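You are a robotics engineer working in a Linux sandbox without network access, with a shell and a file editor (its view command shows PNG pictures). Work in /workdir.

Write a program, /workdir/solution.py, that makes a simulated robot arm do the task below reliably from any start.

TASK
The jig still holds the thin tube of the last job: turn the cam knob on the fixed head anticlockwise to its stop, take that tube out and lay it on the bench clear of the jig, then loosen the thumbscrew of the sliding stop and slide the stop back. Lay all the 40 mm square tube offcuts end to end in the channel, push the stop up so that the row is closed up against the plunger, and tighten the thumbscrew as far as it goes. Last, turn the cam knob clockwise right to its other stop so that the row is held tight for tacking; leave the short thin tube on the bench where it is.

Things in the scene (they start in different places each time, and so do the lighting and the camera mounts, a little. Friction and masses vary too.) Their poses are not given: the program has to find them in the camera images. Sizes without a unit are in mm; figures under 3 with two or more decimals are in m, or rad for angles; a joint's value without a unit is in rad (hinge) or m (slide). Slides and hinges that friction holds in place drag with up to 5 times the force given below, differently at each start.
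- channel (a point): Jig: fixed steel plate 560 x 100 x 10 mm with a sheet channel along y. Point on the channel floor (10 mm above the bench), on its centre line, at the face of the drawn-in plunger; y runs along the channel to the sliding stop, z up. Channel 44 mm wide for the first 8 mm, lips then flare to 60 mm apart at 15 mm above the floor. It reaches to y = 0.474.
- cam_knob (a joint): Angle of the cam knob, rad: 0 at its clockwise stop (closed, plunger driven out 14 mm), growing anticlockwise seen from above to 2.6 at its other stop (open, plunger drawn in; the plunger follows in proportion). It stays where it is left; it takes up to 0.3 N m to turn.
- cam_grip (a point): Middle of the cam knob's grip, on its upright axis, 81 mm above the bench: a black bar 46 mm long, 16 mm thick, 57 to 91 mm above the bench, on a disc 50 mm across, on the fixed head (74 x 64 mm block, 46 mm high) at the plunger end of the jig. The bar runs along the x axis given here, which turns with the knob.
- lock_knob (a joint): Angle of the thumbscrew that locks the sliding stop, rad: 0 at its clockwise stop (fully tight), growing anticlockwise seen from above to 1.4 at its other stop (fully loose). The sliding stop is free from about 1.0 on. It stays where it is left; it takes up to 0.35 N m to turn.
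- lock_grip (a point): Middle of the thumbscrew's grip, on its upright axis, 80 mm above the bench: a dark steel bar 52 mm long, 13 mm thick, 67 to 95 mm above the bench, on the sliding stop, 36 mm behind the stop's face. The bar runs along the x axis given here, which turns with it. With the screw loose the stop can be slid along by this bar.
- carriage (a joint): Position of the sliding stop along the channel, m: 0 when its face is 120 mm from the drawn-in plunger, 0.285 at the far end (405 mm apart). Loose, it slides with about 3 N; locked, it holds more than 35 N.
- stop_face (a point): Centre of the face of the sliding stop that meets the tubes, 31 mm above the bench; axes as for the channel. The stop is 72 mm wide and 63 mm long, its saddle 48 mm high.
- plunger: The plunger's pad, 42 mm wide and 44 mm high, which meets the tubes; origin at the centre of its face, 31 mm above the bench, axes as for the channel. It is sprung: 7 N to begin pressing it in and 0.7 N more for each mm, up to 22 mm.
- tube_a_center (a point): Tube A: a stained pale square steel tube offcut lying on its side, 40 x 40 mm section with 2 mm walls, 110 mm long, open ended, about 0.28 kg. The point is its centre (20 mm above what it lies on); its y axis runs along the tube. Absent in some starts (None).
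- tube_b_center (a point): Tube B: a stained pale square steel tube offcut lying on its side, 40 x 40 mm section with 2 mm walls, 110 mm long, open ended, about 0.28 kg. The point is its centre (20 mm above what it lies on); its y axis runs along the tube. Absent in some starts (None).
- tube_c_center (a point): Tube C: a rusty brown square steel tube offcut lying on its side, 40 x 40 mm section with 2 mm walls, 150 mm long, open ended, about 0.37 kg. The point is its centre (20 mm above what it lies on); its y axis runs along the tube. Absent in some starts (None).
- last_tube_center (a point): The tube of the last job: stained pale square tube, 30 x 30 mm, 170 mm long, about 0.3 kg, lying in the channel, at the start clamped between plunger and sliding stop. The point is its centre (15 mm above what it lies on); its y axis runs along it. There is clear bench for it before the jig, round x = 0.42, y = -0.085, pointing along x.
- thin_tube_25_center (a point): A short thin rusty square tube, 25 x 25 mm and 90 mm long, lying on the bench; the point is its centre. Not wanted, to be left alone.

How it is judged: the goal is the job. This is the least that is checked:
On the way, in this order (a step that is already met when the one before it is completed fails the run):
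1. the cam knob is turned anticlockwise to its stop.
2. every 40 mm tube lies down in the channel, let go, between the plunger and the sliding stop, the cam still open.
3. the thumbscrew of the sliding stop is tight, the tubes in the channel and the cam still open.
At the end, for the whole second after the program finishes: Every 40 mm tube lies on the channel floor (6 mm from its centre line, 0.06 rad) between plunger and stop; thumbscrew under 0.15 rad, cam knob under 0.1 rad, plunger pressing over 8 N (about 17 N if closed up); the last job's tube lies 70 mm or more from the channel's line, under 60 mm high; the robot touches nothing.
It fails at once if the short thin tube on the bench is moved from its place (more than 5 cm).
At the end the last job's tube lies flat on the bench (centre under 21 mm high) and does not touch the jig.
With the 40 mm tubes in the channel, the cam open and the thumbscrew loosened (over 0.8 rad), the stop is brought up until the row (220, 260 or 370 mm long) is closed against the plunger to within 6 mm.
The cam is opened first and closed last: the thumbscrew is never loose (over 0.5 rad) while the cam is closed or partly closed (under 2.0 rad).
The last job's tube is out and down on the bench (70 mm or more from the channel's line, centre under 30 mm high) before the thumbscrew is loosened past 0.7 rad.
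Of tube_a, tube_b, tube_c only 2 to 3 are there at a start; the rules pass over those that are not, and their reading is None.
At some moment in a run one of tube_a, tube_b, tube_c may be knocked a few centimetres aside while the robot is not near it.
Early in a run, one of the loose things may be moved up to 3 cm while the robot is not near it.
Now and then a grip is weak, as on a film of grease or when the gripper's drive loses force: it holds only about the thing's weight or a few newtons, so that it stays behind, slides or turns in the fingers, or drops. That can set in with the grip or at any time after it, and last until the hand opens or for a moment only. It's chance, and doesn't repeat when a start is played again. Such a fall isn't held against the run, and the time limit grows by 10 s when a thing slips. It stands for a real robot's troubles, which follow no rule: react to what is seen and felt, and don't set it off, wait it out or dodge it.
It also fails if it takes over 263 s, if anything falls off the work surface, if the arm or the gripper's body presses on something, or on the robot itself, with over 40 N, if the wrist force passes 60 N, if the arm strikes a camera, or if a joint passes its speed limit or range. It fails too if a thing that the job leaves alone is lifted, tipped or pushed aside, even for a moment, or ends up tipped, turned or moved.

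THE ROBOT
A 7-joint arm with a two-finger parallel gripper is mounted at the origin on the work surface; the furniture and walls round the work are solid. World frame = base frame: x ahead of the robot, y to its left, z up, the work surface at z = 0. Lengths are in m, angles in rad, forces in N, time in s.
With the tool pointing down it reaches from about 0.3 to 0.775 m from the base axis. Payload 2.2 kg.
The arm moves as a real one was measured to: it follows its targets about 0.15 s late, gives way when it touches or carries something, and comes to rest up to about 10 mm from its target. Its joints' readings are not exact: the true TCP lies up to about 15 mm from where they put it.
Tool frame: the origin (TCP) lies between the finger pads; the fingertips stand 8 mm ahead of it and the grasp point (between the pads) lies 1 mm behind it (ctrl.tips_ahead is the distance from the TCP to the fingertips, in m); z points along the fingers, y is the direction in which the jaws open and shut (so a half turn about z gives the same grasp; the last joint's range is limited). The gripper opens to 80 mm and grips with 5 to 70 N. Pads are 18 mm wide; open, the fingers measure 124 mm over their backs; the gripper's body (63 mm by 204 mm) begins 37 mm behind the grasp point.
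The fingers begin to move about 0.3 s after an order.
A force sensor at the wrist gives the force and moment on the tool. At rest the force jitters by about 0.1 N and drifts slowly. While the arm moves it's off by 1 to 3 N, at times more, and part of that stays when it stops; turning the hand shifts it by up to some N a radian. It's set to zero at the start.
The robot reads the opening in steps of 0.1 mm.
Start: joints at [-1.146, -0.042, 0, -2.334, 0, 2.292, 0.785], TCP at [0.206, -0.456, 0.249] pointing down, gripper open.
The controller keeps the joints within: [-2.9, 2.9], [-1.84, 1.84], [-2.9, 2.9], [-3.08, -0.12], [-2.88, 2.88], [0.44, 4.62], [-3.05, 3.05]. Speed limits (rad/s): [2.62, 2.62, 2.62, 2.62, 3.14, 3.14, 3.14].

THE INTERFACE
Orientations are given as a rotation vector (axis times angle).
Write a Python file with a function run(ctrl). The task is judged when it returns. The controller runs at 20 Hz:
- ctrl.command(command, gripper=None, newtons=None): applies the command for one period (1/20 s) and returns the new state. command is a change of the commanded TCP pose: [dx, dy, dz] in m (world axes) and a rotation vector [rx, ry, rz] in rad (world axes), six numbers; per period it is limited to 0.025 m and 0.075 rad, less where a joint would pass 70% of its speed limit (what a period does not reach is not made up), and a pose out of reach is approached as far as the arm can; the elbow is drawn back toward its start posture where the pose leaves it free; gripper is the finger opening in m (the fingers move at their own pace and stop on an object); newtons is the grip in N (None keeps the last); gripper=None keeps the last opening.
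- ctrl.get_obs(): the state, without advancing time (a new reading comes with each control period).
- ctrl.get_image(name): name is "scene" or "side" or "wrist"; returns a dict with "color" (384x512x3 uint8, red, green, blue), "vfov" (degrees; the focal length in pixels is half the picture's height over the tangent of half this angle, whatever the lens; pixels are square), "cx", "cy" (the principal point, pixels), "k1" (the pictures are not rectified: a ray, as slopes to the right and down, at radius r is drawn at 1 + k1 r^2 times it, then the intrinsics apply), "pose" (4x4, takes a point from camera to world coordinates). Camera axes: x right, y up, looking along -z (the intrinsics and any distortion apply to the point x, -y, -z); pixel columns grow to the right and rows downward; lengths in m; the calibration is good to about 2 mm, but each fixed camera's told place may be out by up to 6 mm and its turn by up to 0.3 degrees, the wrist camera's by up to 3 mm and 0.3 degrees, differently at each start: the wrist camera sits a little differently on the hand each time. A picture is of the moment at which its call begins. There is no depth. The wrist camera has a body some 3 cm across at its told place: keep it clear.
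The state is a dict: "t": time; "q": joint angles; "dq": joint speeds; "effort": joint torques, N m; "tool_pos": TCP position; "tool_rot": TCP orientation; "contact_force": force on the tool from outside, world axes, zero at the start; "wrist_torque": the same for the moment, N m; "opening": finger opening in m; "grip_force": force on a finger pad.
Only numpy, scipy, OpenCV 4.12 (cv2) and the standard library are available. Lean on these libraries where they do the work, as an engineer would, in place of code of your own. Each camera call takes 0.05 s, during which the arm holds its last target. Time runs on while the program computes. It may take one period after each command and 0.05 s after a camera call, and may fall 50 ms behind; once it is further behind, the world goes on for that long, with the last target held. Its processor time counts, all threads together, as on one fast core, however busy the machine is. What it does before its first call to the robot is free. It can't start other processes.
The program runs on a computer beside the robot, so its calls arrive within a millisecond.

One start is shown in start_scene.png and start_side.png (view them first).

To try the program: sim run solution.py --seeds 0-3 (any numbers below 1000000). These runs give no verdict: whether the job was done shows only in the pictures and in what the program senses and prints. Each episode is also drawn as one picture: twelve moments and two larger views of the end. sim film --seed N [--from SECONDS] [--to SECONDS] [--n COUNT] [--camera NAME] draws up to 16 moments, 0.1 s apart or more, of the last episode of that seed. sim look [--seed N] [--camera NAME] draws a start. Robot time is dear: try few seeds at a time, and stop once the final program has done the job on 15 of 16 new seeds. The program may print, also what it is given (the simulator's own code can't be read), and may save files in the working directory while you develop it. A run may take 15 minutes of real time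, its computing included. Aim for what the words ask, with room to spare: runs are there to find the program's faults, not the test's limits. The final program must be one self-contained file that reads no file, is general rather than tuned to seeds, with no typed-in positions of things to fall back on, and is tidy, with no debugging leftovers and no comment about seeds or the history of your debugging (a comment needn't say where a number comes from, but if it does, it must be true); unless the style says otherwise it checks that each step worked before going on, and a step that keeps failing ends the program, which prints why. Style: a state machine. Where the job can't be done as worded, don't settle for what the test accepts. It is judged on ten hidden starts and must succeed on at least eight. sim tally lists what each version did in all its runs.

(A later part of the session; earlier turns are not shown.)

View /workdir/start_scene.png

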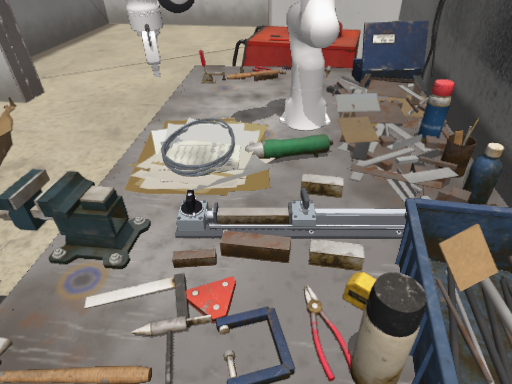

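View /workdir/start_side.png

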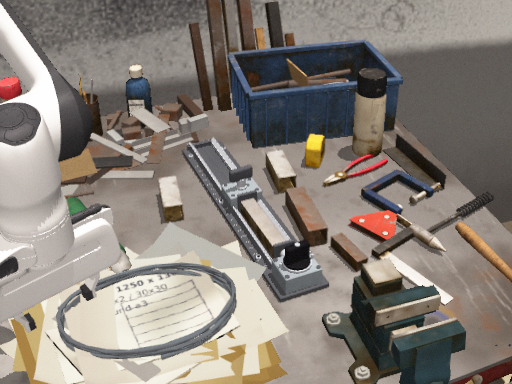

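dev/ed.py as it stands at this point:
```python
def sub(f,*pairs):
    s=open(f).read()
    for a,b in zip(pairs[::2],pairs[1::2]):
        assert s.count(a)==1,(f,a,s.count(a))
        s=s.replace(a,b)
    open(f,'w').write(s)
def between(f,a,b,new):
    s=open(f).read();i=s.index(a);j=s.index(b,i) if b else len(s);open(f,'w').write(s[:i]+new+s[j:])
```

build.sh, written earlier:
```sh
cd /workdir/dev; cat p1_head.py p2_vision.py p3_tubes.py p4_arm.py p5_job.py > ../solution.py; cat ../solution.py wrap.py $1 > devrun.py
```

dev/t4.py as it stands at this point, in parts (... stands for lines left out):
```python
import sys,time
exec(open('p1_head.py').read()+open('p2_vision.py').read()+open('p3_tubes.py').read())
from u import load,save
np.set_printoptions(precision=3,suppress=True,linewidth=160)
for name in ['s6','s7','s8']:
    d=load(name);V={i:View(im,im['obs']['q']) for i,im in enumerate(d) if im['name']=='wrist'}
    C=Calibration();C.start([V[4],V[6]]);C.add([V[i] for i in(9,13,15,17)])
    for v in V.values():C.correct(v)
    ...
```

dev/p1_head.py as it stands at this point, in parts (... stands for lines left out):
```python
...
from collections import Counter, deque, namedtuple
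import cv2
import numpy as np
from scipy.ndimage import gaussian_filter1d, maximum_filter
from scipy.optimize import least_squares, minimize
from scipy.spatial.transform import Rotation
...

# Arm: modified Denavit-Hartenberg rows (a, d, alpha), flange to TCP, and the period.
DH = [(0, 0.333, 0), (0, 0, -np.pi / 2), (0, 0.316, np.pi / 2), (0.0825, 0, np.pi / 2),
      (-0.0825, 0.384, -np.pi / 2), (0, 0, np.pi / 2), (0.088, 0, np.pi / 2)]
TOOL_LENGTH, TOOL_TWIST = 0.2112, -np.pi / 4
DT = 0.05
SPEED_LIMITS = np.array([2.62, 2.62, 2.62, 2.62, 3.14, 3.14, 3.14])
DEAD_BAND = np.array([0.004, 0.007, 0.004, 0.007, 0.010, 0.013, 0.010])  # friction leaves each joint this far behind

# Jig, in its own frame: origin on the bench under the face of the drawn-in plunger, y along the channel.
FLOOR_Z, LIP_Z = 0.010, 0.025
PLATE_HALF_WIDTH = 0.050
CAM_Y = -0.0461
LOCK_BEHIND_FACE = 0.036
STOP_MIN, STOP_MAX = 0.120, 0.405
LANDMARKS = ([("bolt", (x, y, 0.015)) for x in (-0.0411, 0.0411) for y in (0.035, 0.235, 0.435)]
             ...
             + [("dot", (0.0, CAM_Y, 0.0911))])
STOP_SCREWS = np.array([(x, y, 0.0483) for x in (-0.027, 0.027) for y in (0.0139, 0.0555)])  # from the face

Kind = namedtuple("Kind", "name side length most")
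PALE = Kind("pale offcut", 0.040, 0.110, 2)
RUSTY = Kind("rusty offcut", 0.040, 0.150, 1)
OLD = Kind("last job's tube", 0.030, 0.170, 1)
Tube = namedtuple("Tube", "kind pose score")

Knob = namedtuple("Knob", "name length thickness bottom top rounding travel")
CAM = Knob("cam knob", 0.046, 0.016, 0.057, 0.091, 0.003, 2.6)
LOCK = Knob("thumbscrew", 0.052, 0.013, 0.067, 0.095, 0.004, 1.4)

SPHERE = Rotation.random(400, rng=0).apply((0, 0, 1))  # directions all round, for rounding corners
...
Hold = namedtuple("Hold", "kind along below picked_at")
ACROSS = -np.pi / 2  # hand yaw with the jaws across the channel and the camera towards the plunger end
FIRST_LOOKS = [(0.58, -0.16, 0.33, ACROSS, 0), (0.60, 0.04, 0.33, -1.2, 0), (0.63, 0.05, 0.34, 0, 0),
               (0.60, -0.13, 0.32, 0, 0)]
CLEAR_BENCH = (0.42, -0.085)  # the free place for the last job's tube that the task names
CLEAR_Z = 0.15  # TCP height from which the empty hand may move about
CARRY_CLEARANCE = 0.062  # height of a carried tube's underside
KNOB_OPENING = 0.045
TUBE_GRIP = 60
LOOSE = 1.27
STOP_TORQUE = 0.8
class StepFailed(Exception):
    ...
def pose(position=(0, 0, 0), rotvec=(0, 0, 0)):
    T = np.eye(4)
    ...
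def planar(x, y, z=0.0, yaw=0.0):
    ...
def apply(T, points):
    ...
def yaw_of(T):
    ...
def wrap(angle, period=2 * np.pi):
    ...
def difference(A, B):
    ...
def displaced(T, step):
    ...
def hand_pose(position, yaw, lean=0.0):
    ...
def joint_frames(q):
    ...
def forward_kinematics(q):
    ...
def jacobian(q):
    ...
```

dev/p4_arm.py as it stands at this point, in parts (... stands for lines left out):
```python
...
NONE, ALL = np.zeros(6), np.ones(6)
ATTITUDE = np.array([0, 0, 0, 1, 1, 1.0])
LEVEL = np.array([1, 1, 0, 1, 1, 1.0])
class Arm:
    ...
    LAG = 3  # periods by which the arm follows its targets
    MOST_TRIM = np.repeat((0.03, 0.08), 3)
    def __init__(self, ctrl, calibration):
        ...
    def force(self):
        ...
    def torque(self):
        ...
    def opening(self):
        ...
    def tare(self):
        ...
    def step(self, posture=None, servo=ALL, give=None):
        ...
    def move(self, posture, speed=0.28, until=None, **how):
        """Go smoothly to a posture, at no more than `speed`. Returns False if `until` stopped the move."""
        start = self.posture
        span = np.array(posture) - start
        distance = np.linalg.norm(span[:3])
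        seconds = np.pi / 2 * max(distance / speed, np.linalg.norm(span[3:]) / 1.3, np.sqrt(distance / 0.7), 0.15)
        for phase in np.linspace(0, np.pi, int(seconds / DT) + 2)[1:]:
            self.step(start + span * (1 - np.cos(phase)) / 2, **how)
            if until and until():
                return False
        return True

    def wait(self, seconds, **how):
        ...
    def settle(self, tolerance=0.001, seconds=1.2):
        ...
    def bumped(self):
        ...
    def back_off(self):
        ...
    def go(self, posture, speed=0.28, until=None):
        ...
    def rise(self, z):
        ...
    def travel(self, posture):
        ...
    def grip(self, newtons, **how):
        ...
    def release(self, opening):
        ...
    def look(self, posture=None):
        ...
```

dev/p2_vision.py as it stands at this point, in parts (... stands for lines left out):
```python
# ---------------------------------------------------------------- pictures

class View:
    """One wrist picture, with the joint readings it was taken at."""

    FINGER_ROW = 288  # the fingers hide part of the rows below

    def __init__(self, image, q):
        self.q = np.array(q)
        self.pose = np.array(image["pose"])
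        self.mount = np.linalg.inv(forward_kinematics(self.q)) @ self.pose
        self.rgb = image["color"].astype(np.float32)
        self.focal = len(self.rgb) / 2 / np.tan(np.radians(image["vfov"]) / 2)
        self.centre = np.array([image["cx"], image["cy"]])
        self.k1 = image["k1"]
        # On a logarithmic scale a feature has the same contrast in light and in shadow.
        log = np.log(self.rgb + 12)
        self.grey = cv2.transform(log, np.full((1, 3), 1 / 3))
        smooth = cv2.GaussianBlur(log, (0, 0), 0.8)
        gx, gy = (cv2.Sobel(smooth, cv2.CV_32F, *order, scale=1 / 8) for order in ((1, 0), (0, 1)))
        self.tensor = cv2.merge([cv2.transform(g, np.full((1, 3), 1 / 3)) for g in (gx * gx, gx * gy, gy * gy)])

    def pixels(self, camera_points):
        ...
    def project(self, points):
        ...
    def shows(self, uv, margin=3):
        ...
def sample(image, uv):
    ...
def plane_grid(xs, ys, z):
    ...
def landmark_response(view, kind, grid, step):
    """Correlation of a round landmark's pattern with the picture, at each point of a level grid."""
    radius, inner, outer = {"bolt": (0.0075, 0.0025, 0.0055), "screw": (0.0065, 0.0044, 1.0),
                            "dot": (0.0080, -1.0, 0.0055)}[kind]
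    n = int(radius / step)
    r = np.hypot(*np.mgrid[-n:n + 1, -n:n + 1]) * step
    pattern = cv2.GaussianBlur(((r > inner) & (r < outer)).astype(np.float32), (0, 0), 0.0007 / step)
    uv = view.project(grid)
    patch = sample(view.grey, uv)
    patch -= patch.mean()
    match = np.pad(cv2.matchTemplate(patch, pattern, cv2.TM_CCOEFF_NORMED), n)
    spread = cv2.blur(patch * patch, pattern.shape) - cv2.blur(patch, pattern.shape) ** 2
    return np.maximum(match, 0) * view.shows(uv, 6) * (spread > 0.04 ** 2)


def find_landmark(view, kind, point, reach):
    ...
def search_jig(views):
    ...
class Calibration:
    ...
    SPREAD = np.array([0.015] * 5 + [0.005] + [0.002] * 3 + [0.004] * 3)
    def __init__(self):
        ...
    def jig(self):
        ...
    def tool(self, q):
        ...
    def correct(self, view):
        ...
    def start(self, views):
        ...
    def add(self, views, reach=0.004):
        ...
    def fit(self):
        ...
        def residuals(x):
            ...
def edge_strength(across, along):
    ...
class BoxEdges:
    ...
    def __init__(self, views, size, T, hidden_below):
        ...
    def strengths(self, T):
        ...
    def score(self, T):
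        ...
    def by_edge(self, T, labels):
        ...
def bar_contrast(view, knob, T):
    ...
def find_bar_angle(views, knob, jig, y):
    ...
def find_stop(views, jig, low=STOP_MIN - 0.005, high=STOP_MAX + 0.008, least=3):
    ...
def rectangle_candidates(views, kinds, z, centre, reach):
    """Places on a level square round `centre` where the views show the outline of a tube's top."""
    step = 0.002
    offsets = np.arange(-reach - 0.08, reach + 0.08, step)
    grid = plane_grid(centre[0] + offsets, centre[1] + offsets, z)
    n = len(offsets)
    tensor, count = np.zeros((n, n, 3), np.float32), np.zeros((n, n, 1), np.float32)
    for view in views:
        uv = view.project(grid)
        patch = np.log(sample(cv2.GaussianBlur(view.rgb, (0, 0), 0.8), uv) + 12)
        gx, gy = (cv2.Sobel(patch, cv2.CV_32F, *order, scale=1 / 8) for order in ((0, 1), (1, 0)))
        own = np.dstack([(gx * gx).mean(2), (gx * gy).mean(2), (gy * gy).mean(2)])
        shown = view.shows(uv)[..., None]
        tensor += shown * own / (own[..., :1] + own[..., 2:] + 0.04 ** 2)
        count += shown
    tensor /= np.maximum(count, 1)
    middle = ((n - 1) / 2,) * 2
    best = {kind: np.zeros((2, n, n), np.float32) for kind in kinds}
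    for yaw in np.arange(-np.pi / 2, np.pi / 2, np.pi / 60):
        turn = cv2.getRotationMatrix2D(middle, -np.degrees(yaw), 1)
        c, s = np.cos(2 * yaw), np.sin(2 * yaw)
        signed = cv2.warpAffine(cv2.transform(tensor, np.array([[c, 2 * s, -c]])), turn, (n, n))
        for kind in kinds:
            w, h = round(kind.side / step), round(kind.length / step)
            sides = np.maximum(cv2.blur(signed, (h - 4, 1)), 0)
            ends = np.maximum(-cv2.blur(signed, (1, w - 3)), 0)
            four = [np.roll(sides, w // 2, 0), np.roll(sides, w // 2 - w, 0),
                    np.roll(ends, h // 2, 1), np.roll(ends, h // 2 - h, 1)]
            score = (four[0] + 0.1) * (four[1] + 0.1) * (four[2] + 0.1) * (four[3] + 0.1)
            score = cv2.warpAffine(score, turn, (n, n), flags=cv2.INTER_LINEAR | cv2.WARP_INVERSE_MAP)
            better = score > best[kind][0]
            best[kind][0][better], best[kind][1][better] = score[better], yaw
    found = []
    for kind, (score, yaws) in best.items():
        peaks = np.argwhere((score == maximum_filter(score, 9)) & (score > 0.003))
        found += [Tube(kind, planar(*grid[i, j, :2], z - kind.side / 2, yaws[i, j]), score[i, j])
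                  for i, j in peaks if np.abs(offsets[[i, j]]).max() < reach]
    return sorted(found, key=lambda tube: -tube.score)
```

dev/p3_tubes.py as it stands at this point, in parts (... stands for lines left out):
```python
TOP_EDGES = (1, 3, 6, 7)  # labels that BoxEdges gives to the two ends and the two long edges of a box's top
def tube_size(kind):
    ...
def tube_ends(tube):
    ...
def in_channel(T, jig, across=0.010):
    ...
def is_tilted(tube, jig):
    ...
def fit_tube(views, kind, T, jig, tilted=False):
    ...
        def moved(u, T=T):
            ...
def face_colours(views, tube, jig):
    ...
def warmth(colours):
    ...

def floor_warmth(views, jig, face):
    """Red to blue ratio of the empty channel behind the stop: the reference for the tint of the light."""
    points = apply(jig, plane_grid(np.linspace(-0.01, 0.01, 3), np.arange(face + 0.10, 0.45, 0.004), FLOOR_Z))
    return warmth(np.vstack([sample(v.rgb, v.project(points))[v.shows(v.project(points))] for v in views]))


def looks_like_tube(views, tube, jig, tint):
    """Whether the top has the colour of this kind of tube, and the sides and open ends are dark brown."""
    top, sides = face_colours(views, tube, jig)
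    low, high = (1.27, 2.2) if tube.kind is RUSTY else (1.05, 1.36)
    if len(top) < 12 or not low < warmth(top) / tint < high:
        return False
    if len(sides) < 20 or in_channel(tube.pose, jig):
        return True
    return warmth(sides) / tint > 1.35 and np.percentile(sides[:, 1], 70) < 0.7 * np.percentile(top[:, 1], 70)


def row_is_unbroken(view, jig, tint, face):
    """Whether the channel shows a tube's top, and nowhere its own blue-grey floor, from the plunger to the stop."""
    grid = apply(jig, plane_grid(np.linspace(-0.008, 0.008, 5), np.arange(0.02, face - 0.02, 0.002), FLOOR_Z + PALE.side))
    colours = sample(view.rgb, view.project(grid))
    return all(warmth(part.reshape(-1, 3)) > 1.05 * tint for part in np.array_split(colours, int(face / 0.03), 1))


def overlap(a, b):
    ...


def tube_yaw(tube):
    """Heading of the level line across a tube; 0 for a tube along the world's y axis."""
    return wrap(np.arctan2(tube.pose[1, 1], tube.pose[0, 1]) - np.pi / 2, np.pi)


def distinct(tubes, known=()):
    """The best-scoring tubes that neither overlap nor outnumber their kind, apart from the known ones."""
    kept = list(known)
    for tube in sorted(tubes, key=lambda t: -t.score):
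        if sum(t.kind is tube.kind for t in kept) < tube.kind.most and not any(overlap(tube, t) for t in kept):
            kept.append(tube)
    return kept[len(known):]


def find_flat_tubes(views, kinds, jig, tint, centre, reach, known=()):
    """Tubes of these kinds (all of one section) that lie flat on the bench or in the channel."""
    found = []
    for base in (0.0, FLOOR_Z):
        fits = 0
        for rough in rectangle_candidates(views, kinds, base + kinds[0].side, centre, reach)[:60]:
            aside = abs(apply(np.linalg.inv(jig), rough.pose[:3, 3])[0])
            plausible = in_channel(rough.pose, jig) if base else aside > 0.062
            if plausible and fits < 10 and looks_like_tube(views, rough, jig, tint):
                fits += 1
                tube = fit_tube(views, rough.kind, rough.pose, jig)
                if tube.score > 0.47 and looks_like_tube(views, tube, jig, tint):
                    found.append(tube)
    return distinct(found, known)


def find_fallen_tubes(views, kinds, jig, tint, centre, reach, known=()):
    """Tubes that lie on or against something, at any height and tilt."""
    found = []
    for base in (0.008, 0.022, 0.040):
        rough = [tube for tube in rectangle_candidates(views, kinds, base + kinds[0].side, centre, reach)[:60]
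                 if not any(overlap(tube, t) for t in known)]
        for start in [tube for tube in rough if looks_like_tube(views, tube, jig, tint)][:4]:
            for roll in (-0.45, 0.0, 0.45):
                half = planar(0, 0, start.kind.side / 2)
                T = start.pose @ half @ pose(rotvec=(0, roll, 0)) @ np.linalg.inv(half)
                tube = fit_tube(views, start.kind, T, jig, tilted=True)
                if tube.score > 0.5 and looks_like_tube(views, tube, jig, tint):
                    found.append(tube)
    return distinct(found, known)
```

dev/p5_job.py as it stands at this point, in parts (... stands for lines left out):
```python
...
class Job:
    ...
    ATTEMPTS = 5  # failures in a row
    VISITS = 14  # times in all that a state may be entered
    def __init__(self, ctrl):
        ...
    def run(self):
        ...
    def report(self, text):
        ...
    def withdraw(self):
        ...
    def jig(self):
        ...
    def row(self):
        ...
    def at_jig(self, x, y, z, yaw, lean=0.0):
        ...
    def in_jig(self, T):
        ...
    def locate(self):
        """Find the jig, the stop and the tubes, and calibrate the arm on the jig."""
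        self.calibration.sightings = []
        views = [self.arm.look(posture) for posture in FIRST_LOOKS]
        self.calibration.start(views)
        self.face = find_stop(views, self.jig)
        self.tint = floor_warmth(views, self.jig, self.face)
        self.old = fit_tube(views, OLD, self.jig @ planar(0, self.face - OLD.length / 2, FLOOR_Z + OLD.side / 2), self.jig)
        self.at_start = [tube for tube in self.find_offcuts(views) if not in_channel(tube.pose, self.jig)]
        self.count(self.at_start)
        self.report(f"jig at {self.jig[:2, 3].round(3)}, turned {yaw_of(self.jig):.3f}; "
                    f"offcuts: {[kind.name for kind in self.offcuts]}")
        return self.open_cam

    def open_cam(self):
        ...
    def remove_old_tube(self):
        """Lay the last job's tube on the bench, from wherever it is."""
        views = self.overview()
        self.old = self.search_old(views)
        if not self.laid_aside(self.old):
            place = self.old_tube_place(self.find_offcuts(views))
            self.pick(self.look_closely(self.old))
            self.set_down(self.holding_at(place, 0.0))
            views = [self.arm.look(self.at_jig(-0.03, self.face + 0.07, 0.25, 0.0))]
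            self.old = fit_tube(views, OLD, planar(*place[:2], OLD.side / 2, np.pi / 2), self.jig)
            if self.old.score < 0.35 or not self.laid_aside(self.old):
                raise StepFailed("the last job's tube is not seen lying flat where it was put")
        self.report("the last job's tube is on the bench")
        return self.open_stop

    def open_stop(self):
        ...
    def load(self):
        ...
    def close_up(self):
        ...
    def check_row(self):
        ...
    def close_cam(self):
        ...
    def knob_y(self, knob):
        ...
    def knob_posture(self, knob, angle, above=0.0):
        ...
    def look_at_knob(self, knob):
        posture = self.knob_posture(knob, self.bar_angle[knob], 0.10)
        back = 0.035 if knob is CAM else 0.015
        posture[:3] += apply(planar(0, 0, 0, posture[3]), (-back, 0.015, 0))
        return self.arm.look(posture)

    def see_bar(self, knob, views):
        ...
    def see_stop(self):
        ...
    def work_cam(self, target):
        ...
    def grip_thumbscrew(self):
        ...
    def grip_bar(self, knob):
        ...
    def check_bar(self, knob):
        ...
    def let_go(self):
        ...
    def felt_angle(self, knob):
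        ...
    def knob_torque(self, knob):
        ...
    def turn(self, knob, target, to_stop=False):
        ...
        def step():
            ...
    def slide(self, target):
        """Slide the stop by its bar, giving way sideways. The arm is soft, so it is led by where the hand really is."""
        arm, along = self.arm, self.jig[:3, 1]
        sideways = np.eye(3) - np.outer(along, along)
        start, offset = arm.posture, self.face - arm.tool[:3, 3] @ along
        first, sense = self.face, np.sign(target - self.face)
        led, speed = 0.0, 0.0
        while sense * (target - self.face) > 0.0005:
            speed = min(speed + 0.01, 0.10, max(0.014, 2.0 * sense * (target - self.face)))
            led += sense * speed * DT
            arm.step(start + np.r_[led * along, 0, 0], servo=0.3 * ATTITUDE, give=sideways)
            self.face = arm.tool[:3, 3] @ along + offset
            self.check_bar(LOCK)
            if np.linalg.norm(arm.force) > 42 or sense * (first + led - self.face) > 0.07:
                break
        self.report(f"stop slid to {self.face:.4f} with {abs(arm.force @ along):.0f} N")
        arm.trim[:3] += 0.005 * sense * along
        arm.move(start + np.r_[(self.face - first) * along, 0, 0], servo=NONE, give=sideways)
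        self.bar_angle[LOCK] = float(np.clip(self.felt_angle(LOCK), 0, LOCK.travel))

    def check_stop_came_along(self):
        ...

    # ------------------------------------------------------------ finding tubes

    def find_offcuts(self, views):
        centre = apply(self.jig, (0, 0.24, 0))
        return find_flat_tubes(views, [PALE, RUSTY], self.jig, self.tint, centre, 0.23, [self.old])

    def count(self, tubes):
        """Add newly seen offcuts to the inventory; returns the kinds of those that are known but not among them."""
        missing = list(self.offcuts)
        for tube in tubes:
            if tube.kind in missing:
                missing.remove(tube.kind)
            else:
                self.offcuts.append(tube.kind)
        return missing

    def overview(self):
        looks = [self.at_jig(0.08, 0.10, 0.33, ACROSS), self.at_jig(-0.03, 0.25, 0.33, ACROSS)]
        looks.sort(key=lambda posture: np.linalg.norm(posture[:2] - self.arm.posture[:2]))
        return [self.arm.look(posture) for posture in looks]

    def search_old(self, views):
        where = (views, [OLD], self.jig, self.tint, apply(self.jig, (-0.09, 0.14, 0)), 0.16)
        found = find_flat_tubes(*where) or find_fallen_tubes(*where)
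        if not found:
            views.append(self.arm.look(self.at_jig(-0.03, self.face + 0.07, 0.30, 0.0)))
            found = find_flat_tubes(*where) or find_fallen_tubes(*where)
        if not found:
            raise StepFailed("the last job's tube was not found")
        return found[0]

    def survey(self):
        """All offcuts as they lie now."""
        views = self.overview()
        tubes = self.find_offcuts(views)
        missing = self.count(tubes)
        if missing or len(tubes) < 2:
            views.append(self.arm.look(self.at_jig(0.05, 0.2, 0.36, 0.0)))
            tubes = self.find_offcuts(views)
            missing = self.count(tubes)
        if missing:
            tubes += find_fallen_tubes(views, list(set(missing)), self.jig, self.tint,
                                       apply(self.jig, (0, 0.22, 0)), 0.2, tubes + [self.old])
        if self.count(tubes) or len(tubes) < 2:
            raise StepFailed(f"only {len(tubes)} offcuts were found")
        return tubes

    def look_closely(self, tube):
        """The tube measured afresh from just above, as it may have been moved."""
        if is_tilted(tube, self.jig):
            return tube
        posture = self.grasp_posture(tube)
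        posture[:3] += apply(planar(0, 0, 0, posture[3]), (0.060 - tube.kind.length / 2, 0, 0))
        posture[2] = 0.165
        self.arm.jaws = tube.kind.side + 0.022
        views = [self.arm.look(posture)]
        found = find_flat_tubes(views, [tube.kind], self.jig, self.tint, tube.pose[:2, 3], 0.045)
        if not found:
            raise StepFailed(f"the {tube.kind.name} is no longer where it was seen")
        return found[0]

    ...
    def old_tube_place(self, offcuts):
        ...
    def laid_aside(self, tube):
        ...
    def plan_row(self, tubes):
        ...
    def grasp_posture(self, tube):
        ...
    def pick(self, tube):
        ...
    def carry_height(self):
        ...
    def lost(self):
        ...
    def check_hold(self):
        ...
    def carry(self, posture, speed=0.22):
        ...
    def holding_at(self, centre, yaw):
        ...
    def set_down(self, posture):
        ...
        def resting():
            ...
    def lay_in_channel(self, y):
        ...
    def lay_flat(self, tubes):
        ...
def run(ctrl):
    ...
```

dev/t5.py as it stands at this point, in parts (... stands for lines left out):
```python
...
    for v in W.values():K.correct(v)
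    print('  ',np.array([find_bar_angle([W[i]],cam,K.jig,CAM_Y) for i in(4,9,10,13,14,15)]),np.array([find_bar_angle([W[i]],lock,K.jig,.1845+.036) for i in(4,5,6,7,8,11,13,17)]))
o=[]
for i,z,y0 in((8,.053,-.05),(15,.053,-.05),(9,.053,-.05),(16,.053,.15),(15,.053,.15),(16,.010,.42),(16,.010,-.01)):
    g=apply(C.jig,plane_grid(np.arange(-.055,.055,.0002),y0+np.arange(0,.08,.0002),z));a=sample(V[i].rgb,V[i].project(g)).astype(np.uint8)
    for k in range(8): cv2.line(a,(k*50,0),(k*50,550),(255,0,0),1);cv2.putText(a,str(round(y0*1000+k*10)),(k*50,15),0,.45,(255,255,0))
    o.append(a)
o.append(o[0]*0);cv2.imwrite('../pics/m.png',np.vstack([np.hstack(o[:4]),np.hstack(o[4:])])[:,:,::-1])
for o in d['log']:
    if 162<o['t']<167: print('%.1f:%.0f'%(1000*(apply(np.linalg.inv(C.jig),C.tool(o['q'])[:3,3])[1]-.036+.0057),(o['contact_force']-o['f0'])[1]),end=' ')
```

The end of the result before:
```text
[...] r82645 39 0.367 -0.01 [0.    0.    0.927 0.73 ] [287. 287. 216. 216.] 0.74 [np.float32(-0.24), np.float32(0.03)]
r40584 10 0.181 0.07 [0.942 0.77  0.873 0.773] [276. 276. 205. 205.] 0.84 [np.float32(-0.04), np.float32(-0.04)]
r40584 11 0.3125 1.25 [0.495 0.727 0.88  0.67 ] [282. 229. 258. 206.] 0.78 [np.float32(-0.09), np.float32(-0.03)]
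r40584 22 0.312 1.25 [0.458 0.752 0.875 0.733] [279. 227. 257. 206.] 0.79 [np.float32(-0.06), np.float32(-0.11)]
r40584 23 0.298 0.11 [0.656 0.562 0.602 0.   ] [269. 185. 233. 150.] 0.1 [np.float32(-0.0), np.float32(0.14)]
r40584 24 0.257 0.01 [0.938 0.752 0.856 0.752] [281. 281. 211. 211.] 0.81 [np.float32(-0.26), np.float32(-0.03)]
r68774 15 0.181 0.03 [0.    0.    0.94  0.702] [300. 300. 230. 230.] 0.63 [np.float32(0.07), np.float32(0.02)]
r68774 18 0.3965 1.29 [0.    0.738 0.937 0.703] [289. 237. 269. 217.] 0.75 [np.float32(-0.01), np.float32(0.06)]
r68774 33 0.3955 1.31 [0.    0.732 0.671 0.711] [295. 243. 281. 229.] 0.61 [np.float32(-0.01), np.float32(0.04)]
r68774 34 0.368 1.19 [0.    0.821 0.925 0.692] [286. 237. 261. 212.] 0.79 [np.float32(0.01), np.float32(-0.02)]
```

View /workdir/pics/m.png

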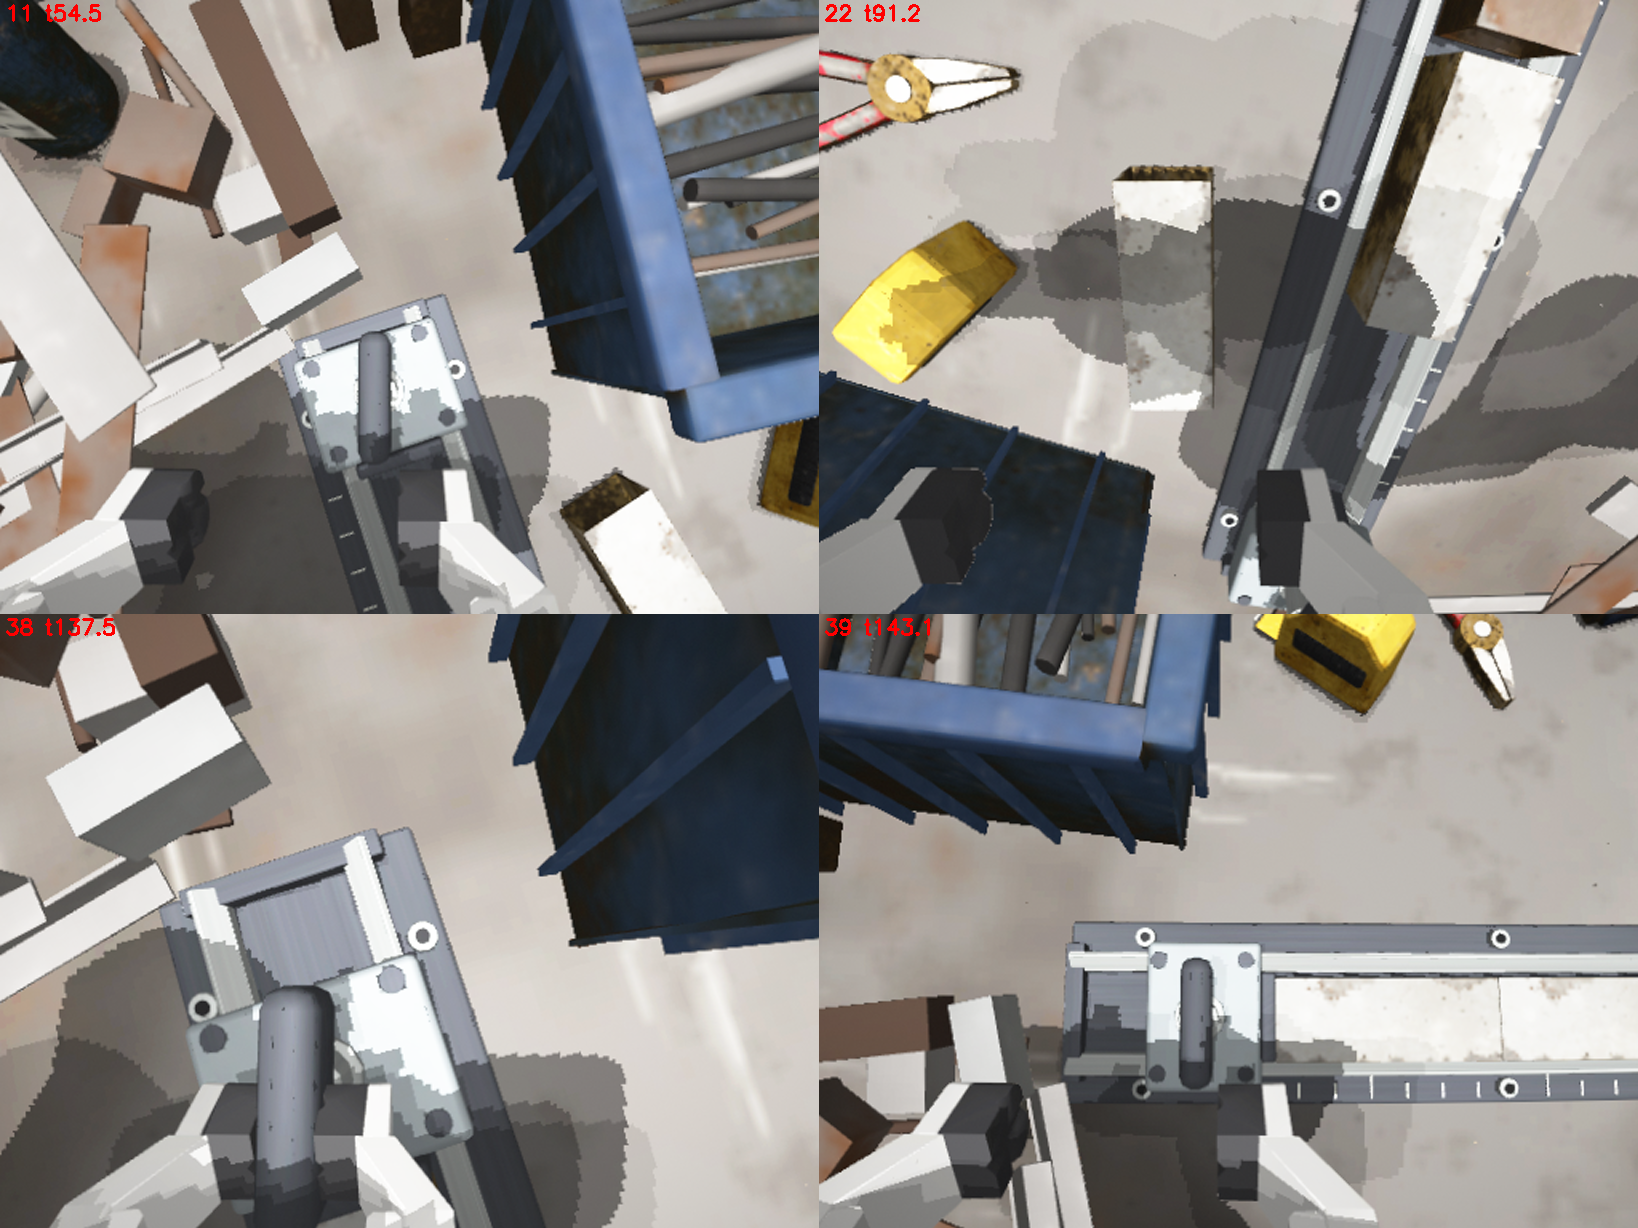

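```bash
cd /workdir/dev; python3 - <<'E'
from ed import *
sub('p1_head.py','[0.004, 0.007, 0.004,','[0.001, 0.007, 0.001,')
sub('p4_arm.py','distance / 0.7','distance / 0.5')
sub('p2_vision.py','"screw": (0.0065, 0.0044, 1.0)','"screw": (0.0057, 0.0041, 1.0)')
sub('p3_tubes.py','def looks_like_tube(views, tube, jig, tint):','def looks_like_tube(views, tube, jig, tint, roughly=False):',
'''    return warmth(sides) / tint > 1.35 and np.percentile(sides[:, 1], 70) < 0.7 * np.percentile(top[:, 1], 70)''',
'''    share = 35 if roughly else 70  # per cent of the sides that must be dark
    return warmth(sides) / tint > 1.25 and np.percentile(sides[:, 1], share) < 0.7 * np.percentile(top[:, 1], 70)''',
'looks_like_tube(views, rough, jig, tint)','looks_like_tube(views, rough, jig, tint, roughly=True)',
'for tube in rough if looks_like_tube(views, tube, jig, tint)]','for tube in rough if looks_like_tube(views, tube, jig, tint, roughly=True)]')
sub('p5_job.py','''        back = 0.035 if knob is CAM else 0.015
        posture[:3] += apply(planar(0, 0, 0, posture[3]), (-back, 0.015, 0))''','''        posture[:3] += apply(planar(0, 0, 0, posture[3]), (-0.04, 0.015, 0))''',
'''        if not found:
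            raise StepFailed(f"the {tube.kind.name} is no longer where it was seen")
        return found[0]''','''        best = max(found + [fit_tube(views, tube.kind, tube.pose, self.jig)], key=lambda t: t.score)
        if best.score < 0.42:
            raise StepFailed(f"the {tube.kind.name} is no longer where it was seen")
        return best''')
E
cat > inj1.py <<'E'

_drops=[(0.034,0.0),(-0.045,0.1),(0.012,0.5)]
_lay=Job.lay_in_channel
_n=[0]
def _lay2(self,y):
    _n[0]+=1
    if _n[0]%2==1 and _drops:
        x,a=_drops.pop(0);print('INJECT drop',x,a)
        self.carry(self.holding_at(apply(self.jig,(x,y+0.02,CARRY_CLEARANCE)),yaw_of(self.jig)+ACROSS+a))
        self.arm.wait(.3);self.arm.jaws=self.hold.kind.side+.004;self.arm.wait(.7);self.arm.jaws=0;self.arm.wait(.7)
    _lay(self,y)
Job.lay_in_channel=_lay2
E
sh build.sh inj1.py; cd ..; time sim run dev/devrun.py --seeds 3,11
```

```text
seed 3: ran (104.82 s, 9.28 s of it while the program computed)
  peaks (forces smoothed over 0.04 s; joint_speed as a share of its limit): {'wrist_N': 14.63, 'joint_speed': 0.6}
  printed:
       9.2 s  jig at [ 0.596 -0.233], turned 0.123; offcuts: ['pale offcut', 'pale offcut', 'rusty offcut']
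      18.3 s  cam knob turned to 2.615 rad
      21.0 s  cam knob seen at 2.61 rad
      38.3 s  last job's tube set down, touching -0.6 mm from the expected height
      41.1 s  the last job's tube is on the bench
      48.6 s  thumbscrew turned to 1.235 rad
      52.2 s  stop slid to 0.4008 with 12 N
      55.1 s  the stop is back at 0.403
    INJECT drop 0.034 0.0
      69.1 s  load: the rusty offcut slipped out of the fingers
      76.2 s  load: only 2 offcuts were found
      84.9 s  load: only 2 offcuts were found
      93.7 s  load: only 2 offcuts were found
     101.9 s  load: only 2 offcuts were found
     103.5 s  giving up: the step load keeps failing
    saved r55317
seed 11: ran (104.34 s, 9.44 s of it while the program computed)
  peaks (forces smoothed over 0.04 s; joint_speed as a share of its limit): {'wrist_N': 9.64, 'joint_speed': 0.62}
  printed:
       9.2 s  jig at [ 0.581 -0.213], turned 0.038; offcuts: ['pale offcut', 'pale offcut', 'rusty offcut']
      18.5 s  cam knob turned to 2.622 rad
      21.2 s  cam knob seen at 2.61 rad
      38.7 s  last job's tube set down, touching -0.5 mm from the expected height
      41.6 s  the last job's tube is on the bench
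      48.9 s  thumbscrew turned to 1.239 rad
      52.4 s  stop slid to 0.4011 with 6 N
      55.3 s  the stop is back at 0.405
    INJECT drop 0.034 0.0
      68.9 s  load: the pale offcut slipped out of the fingers
      75.9 s  load: only 2 offcuts were found
      84.9 s  load: only 2 offcuts were found
      93.4 s  load: only 2 offcuts were found
     101.3 s  load: only 2 offcuts were found
     103.0 s  giving up: the step load keeps failing
    saved r53325
seed 3 drawn, picture: /workdir/pics/film_9_3.png
seed 11 drawn, picture: /workdir/pics/film_9_11.png
2 run

real	1m20.517s
user	0m0.027s
sys	0m0.000s
```

```bash
cd /workdir/dev; python3 -c "
exec(open('an.py').read())
for n,m in(('r55317','m'),('r53325','m2')):
  d=load(n);print([(i,round(im['obs']['t'])) for i,im in enumerate(d['ims'])]);sheet(d,[15,16,17],3,1.25,m)
cv2.imwrite('../pics/m.png',np.vstack([cv2.imread('../pics/m.png'),cv2.imread('../pics/m2.png')]))"
```

View /workdir/pics/m.png

```text
[(0, 4), (1, 6), (2, 8), (3, 9), (4, 12), (5, 21), (6, 27), (7, 28), (8, 30), (9, 41), (10, 42), (11, 55), (12, 59), (13, 61), (14, 63), (15, 72), (16, 74), (17, 76), (18, 81), (19, 82), (20, 85), (21, 89), (22, 91), (23, 94), (24, 98), (25, 99), (26, 102)]
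[(0, 4), (1, 6), (2, 8), (3, 9), (4, 12), (5, 21), (6, 27), (7, 29), (8, 31), (9, 42), (10, 43), (11, 55), (12, 60), (13, 61), (14, 63), (15, 72), (16, 73), (17, 76), (18, 81), (19, 82), (20, 85), (21, 89), (22, 91), (23, 93), (24, 97), (25, 99), (26, 101)]
```

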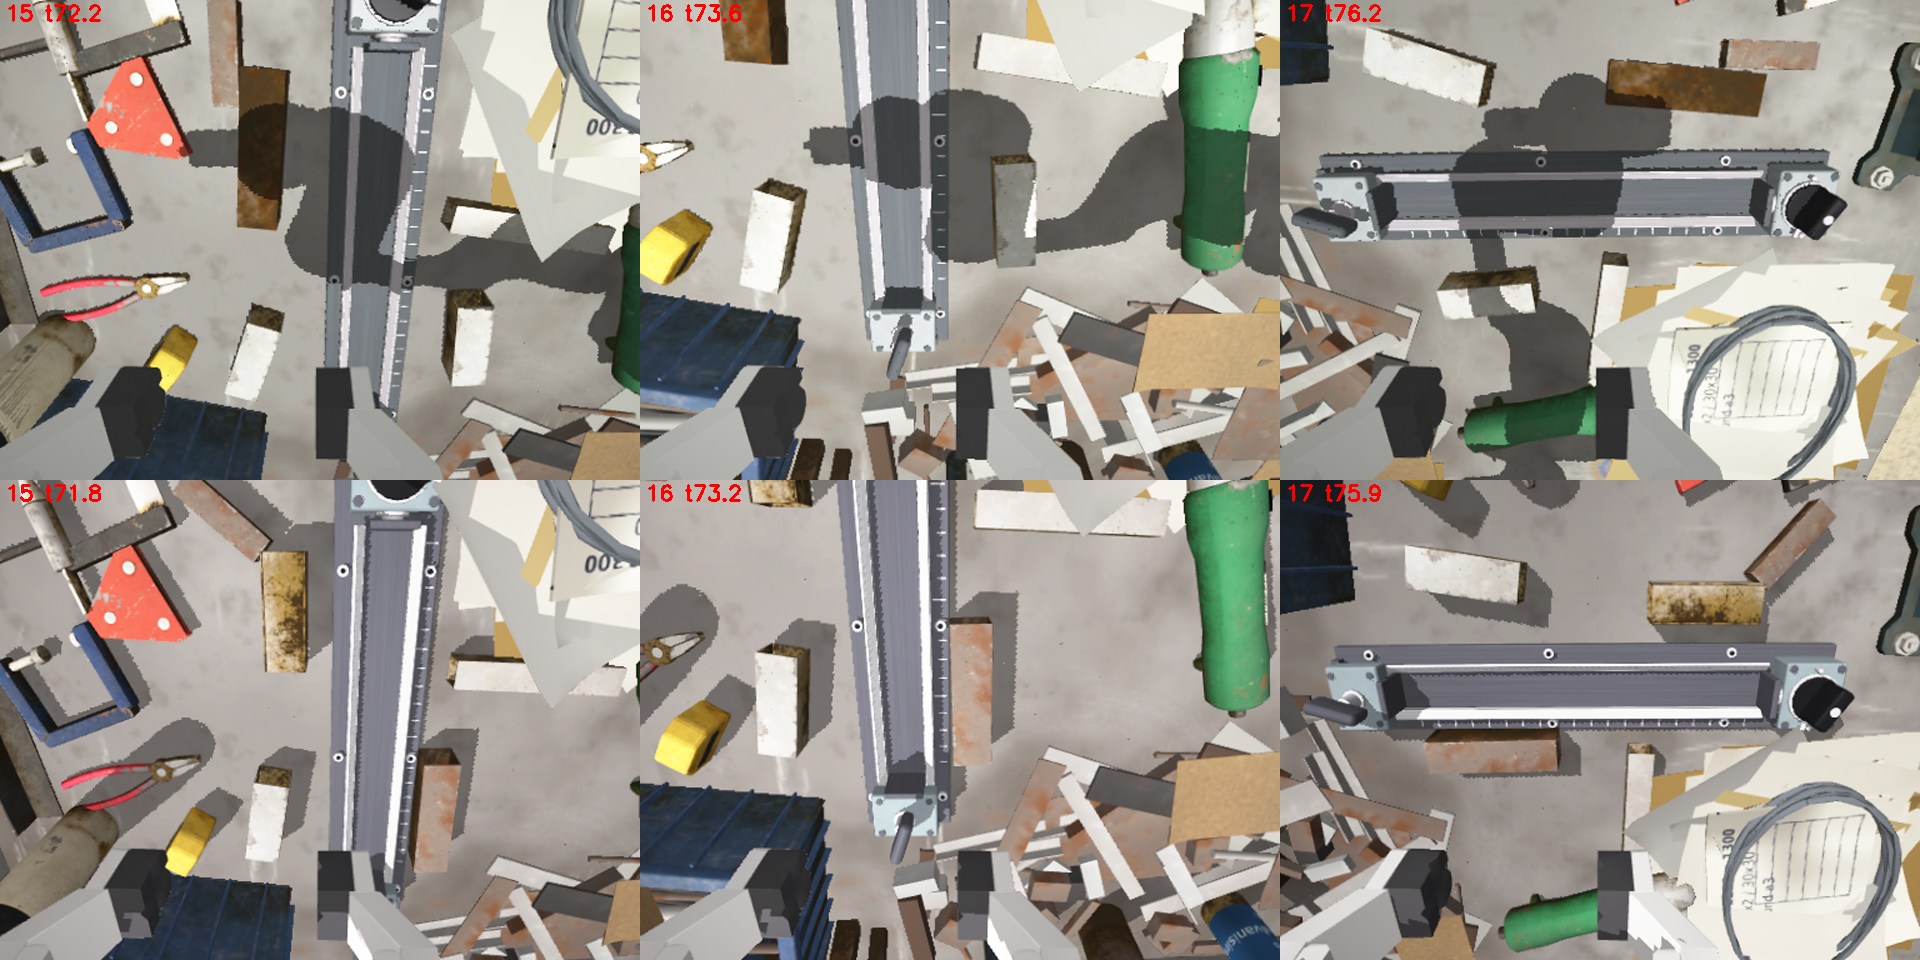

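```bash
cd /workdir/dev; python3 - <<'E'
from ed import *
between('p3_tubes.py','def looks_like_tube','def row_is_unbroken','''def appearance(views, tube, jig, tint, roughly=False):
    """UPRIGHT if the top has this kind's usual colour and the sides and open ends are dark brown,
    ROLLED if one of the brown sides is on top, None if the colours are not those of a tube."""
    top, sides = face_colours(views, tube, jig)
    low, high = (1.27, 1.9) if tube.kind is RUSTY else (1.05, 1.36)
    if len(top) < 12 or warmth(top) < low * tint:
        return None
    if warmth(top) > high * tint:
        return ROLLED
    if len(sides) < 20 or in_channel(tube.pose, jig):
        return UPRIGHT
    share = 35 if roughly else 70  # per cent of the sides that must be dark
    dark = np.percentile(sides[:, 1], share) < 0.7 * np.percentile(top[:, 1], 70)
    return UPRIGHT if dark and warmth(sides) > 1.25 * tint else None


''')
between('p3_tubes.py','def distinct',None,'''def distinct(tubes, known=()):
    """The best-scoring tubes that neither overlap nor outnumber their kind, apart from the known ones."""
    kept = list(known)
    for tube in sorted(tubes, key=lambda t: -t.score):
        if sum(t.kind is tube.kind for t in kept) < tube.kind.most and not any(overlap(tube, t) for t in kept):
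            kept.append(tube)
    return kept[len(known):]


def find_flat_tubes(views, kinds, jig, tint, centre, reach, known=()):
    """Tubes of these kinds (all of one section) that lie flat on the bench or in the channel."""
    found = []
    for base in (0.0, FLOOR_Z):
        fits = 0
        for rough in rectangle_candidates(views, kinds, base + kinds[0].side, centre, reach)[:60]:
            aside = abs(apply(np.linalg.inv(jig), rough.pose[:3, 3])[0])
            plausible = in_channel(rough.pose, jig) if base else aside > 0.062
            if plausible and fits < 12 and appearance(views, rough, jig, tint, roughly=True):
                fits += 1
                tube = fit_tube(views, rough.kind, rough.pose, jig)
                found.append(tube._replace(look=appearance(views, tube, jig, tint)))
    return distinct([tube for tube in found if tube.look and tube.score > 0.47], known)


def find_fallen_tubes(views, kinds, jig, tint, centre, reach, known=()):
    """Tubes that lie on or against something, at any height and tilt."""
    found = []
    for base in (0.008, 0.022, 0.040):
        rough = [tube for tube in rectangle_candidates(views, kinds, base + kinds[0].side, centre, reach)[:60]
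                 if not any(overlap(tube, t) for t in known) and appearance(views, tube, jig, tint, roughly=True)]
        for start in rough[:3]:
            for roll in (-0.45, 0.0, 0.45):
                half = planar(0, 0, start.kind.side / 2)
                T = start.pose @ half @ pose(rotvec=(0, roll, 0)) @ np.linalg.inv(half)
                tube = fit_tube(views, start.kind, T, jig, tilted=True)
                if tube.score > 0.5 and appearance(views, tube, jig, tint, roughly=True):
                    found.append(tube)
    return distinct(found, known)


''')
sub('p1_head.py','Tube = namedtuple("Tube", "kind pose score")','Tube = namedtuple("Tube", "kind pose score look", defaults=[None])\nUPRIGHT, ROLLED = "upright", "rolled"')
between('p5_job.py','    def count(','    def overview','''    def take_stock(self, tubes):
        """Match tubes to the inventory, adding those that are plainly new offcuts and dropping other extras.
        Returns the tubes kept and the kinds of the offcuts that are missing."""
        kept, missing = [], list(self.offcuts)
        for tube in tubes:
            if tube.kind in missing:
                missing.remove(tube.kind)
            elif tube.look == UPRIGHT and tube.score > 0.55 and not in_channel(tube.pose, self.jig):
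                self.offcuts.append(tube.kind)
            else:
                continue
            kept.append(tube)
        return kept, missing

''')
between('p5_job.py','    def survey','    def look_closely','''    def survey(self):
        """All offcuts as they lie now."""
        views = self.overview()
        tubes, missing = self.take_stock(self.find_offcuts(views))
        if missing or len(tubes) < 2:
            views.append(self.arm.look(self.at_jig(0.05, 0.2, 0.36, 0.0)))
            tubes, missing = self.take_stock(self.find_offcuts(views))
        if missing:
            fallen = find_fallen_tubes(views, list(set(missing)), self.jig, self.tint,
                                       apply(self.jig, (0, 0.22, 0)), 0.2, tubes + [self.old])
            tubes, missing = self.take_stock(tubes + fallen)
        if missing or len(tubes) < 2:
            raise StepFailed(f"only {len(tubes)} offcuts were found")
        return tubes

''')
sub('p5_job.py','''        self.at_start = [tube for tube in self.find_offcuts(views) if not in_channel(tube.pose, self.jig)]
        self.count(self.at_start)
''','''        self.at_start, _ = self.take_stock(self.find_offcuts(views))
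''','        arm.trim[:3] += 0.005 * sense * along\n','        if sense < 0:\n            arm.trim[:3] -= 0.005 * along  # keep leaning on the row\n',
'self.old_tube_place(self.find_offcuts(views))','self.old_tube_place(self.take_stock(self.find_offcuts(views))[0])')
E
sh build.sh; cat > t7.py <<'E'
exec(open('an.py').read())
def desc(vs,t):
    a,b=face_colours(vs,t,J);l=np.linalg.inv(J)@t.pose;return '%s %s %.2f s%.2f %s top %.2f n%d side %.2f %.2f'%(t.kind.name[:5],(l[:3,3]*1e3).round(),tube_yaw(t),t.score,t.look,warmth(a)/tint,len(b),warmth(b)/tint if len(b) else 0,np.percentile(b[:,1],70)/np.percentile(a[:,1],70) if len(b) else 0)
if __name__=='__main__':
  for n,sets in(('r55317',([0,1,2,3],[15,16],[15,16,17])),('r53325',([0,1,2,3],[15,16],[15,16,17])),('r82645',([0,1,2,3],[35,36])),('r40584',([0,1,2,3],[20,21]))):
    d=load(n);V,C=views(d);J=C.jig;tint=d['tint']
    for idx in sets:
        vs=[V[i] for i in idx];print(n,idx)
        old=fit_tube(vs,OLD,J@planar(0,.096,.025),J) if idx[0]==0 else Tube(OLD,planar(.42,-.085,.015,np.pi/2),1)
        for t in find_flat_tubes(vs,[PALE._replace(most=9),RUSTY],J,tint,apply(J,(0,.24,0)),.23,[old]):print('   ',desc(vs,t))
E
python3 t7.py
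```

```text
r55317 [0, 1, 2, 3]
    pale  [-117.  305.   20.] 0.22 s0.78 upright top 1.11 n216 side 1.98 0.26
    pale  [134. 329.  20.] -0.09 s0.70 upright top 1.11 n115 side 1.95 0.25
    rusty [105. 150.  20.] 0.18 s0.59 upright top 1.40 n90 side 1.65 0.33
r55317 [15, 16]
    rusty [115.  90.  20.] 0.05 s0.79 rolled top 2.39 n12 side 2.15 0.46
    pale  [-117.  306.   20.] 0.21 s0.74 upright top 1.13 n99 side 1.96 0.26
    pale  [136. 336.  20.] -0.17 s0.69 upright top 1.10 n108 side 1.90 0.30
r55317 [15, 16, 17]
    rusty [116.  89.  20.] 0.05 s0.82 rolled top 2.45 n12 side 2.16 0.49
    pale  [-117.  306.   20.] 0.21 s0.74 upright top 1.13 n171 side 1.96 0.26
    pale  [136. 336.  20.] -0.18 s0.71 upright top 1.11 n144 side 1.89 0.30
r53325 [0, 1, 2, 3]
    pale  [109. 159.  20.] 0.20 s0.75 upright top 1.14 n96 side 1.86 0.28
    pale  [123. 312.  20.] -0.12 s0.72 upright top 1.13 n119 side 2.05 0.32
    rusty [-122.  293.   20.] 0.07 s0.65 upright top 1.42 n236 side 2.19 0.35
r53325 [15, 16]
    pale  [96. 73. 20.] 0.04 s0.73 rolled top 2.13 n6 side 2.17 0.20
    pale  [124. 312.  20.] -0.12 s0.69 upright top 1.12 n108 side 2.01 0.34
    rusty [-72. 304.  20.] 0.06 s0.67 upright top 1.41 n100 side 1.83 0.34
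r53325 [15, 16, 17]
    pale  [124. 312.  20.] -0.12 s0.72 upright top 1.13 n144 side 2.00 0.31
    pale  [96. 73. 20.] 0.03 s0.70 rolled top 2.16 n6 side 2.18 0.21
    rusty [-72. 303.  20.] 0.05 s0.64 upright top 1.41 n136 side 1.97 0.35
r82645 [0, 1, 2, 3]
    pale  [-140.  270.   20.] 0.07 s0.76 upright top 1.14 n238 side 2.07 0.21
    pale  [103. 292.  20.] 0.29 s0.69 upright top 1.14 n155 side 2.00 0.25
    rusty [ 94. 130.  20.] -0.06 s0.56 upright top 1.43 n96 side 1.71 0.26
r82645 [35, 36]
    rusty [-1. 83. 30.] 0.08 s0.71 upright top 1.42 n0 side 0.00 0.00
    pale  [ -1. 222.  30.] 0.09 s0.69 upright top 1.15 n12 side 2.00 0.28
    pale  [ -2. 339.  30.] 0.06 s0.62 upright top 1.12 n24 side 1.99 0.27
r40584 [0, 1, 2, 3]
    pale  [117. 266.  20.] 0.06 s0.68 upright top 1.08 n157 side 2.04 0.27
    rusty [108.  99.  20.] -0.14 s0.54 upright top 1.43 n90 side 1.78 0.28
r40584 [20, 21]
    rusty [-0. 87. 30.] 0.17 s0.71 upright top 1.43 n0 side 0.00 0.00
    pale  [ -2. 228.  30.] 0.18 s0.65 upright top 1.11 n12 side 2.04 0.30
```

```bash
cd /workdir/dev; python3 - <<'E'
from ed import *
sub('p2_vision.py','''        smooth = cv2.GaussianBlur(log, (0, 0), 0.8)
        gx, gy = (cv2.Sobel(smooth, cv2.CV_32F, *order, scale=1 / 8) for order in ((1, 0), (0, 1)))
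        self.tensor = cv2.merge([cv2.transform(g, np.full((1, 3), 1 / 3)) for g in (gx * gx, gx * gy, gy * gy)])
''','''        # Brightness and, weighted up because rust differs from the bench in little else, red against blue.
        self.tones = cv2.GaussianBlur(cv2.merge([self.grey, CW * (log[..., 0] - log[..., 2])]), (0, 0), 0.8)
        self.tensor = structure_tensor(self.tones)
''','class View:','''def structure_tensor(image):
    """Products of the gradients to the right (x) and downward (y), summed over the channels: xx, xy, yy."""
    gx, gy = (cv2.Sobel(image, cv2.CV_32F, *order, scale=1 / 8) for order in ((1, 0), (0, 1)))
    return cv2.merge([cv2.transform(g, np.ones((1, image.shape[2]))) for g in (gx * gx, gx * gy, gy * gy)])


class View:''','''        patch = np.log(sample(cv2.GaussianBlur(view.rgb, (0, 0), 0.8), uv) + 12)
        gx, gy = (cv2.Sobel(patch, cv2.CV_32F, *order, scale=1 / 8) for order in ((0, 1), (1, 0)))
        own = np.dstack([(gx * gx).mean(2), (gx * gy).mean(2), (gy * gy).mean(2)])
''','''        own = structure_tensor(sample(view.tones, uv))[..., ::-1]  # the world's x runs down the rows
''')
sub('p5_job.py',' and tube.score > 0.55','')
E
sh build.sh; cat > t8.py <<'E'
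exec(open('t7.py').read().split("if __name")[0])
D={n:load(n) for n in('r55317','r53325','r82645','r40584')}
for CW in(0,2,3,4.5):
  print('CW',CW)
  for n,sets in(('r55317',([0,1,2,3],[6,7],[15,16])),('r53325',([0,1,2,3],[6,7],[15,16])),('r82645',([0,1,2,3],[6,7],[35,36])),('r40584',([0,1,2,3],[6,7],[20,21]))):
    d=D[n];V,C=views(d);J=C.jig;tint=d['tint'];print(' ',n,end=' ')
    for idx in sets:
        vs=[V[i] for i in idx]
        old=fit_tube(vs,OLD,J@planar(0,.096,.025),J) if idx[0]<9 else Tube(OLD,planar(.42,-.085,.015,np.pi/2),1)
        tt=find_flat_tubes(vs,[PALE._replace(most=9),RUSTY],J,tint,apply(J,(0,.24,0)),.23,[old])
        fl=[fit_tube(vs,c.kind,c.pose,J) for c in rectangle_candidates(vs,[PALE,RUSTY],.04,apply(J,(0,.24,0)),.23)[:25] if abs(apply(np.linalg.inv(J),c.pose[:3,3])[0])>.062]
        fl=[f.score for f in fl if not any(overlap(f,t) for t in tt+[old]) and appearance(vs,f,J,tint)]
        print(' '.join('%s%.2f'%(t.kind.name[0],t.score) for t in tt),'F%.2f'%max(fl+[0]),end=' | ')
    print()
E
python3 t8.py
```

```text
CW 0
  r55317 p0.77 p0.70 r0.55 F0.33 | p0.73 p0.66 r0.55 F0.00 | r0.78 p0.74 p0.69 F0.25 | 
  r53325 p0.74 p0.72 r0.62 F0.34 | p0.72 p0.69 r0.54 F0.28 | p0.69 p0.68 r0.62 F0.29 | 
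  r82645 p0.76 p0.68 r0.52 F0.35 | p0.70 p0.65 r0.49 F0.00 | r0.69 p0.69 p0.62 F0.32 | 
  r40584 p0.68 r0.49 F0.36 | p0.65 r0.53 F0.40 | r0.68 p0.64 F0.36 | 
CW 2
  r55317 p0.79 r0.75 p0.72 F0.47 | p0.77 r0.75 p0.68 F0.42 | r0.87 p0.77 p0.70 F0.47 | 
  r53325 r0.78 p0.76 p0.73 F0.44 | r0.79 p0.74 p0.71 F0.39 | p0.86 r0.82 p0.71 F0.37 | 
  r82645 p0.77 r0.75 p0.70 F0.45 | r0.75 p0.71 p0.67 F0.00 | r0.83 p0.74 p0.69 F0.41 | 
  r40584 r0.74 p0.70 F0.45 | r0.78 p0.69 p0.54 F0.00 | r0.86 p0.76 F0.43 | 
CW 3
  r55317 p0.79 r0.79 p0.73 p0.49 F0.30 | r0.78 p0.78 p0.69 F0.44 | r0.90 p0.78 p0.71 p0.50 F0.30 | 
  r53325 r0.81 p0.77 p0.74 F0.46 | r0.83 p0.74 p0.72 F0.39 | p0.88 r0.86 p0.72 F0.42 | 
  r82645 r0.80 p0.78 p0.71 p0.47 F0.35 | r0.81 p0.72 p0.69 F0.33 | r0.86 p0.77 p0.73 F0.43 | 
  r40584 r0.79 p0.72 F0.46 | r0.83 p0.72 p0.56 F0.00 | r0.89 p0.80 F0.46 | 
CW 4.5
  r55317 r0.82 p0.80 p0.75 p0.51 F0.34 | r0.80 p0.79 p0.72 F0.46 | r0.92 p0.80 p0.73 p0.51 F0.00 | 
  r53325 r0.86 p0.78 p0.75 p0.48 F0.00 | r0.86 p0.75 p0.74 F0.40 | p0.90 r0.89 p0.74 F0.44 | 
  r82645 r0.84 p0.79 p0.72 p0.48 F0.34 | r0.84 p0.74 p0.71 F0.35 | r0.89 p0.82 p0.77 F0.46 | 
  r40584 r0.83 p0.74 p0.48 F0.35 | r0.84 p0.75 p0.57 F0.00 | r0.91 p0.84 p0.48 F0.00 |
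```

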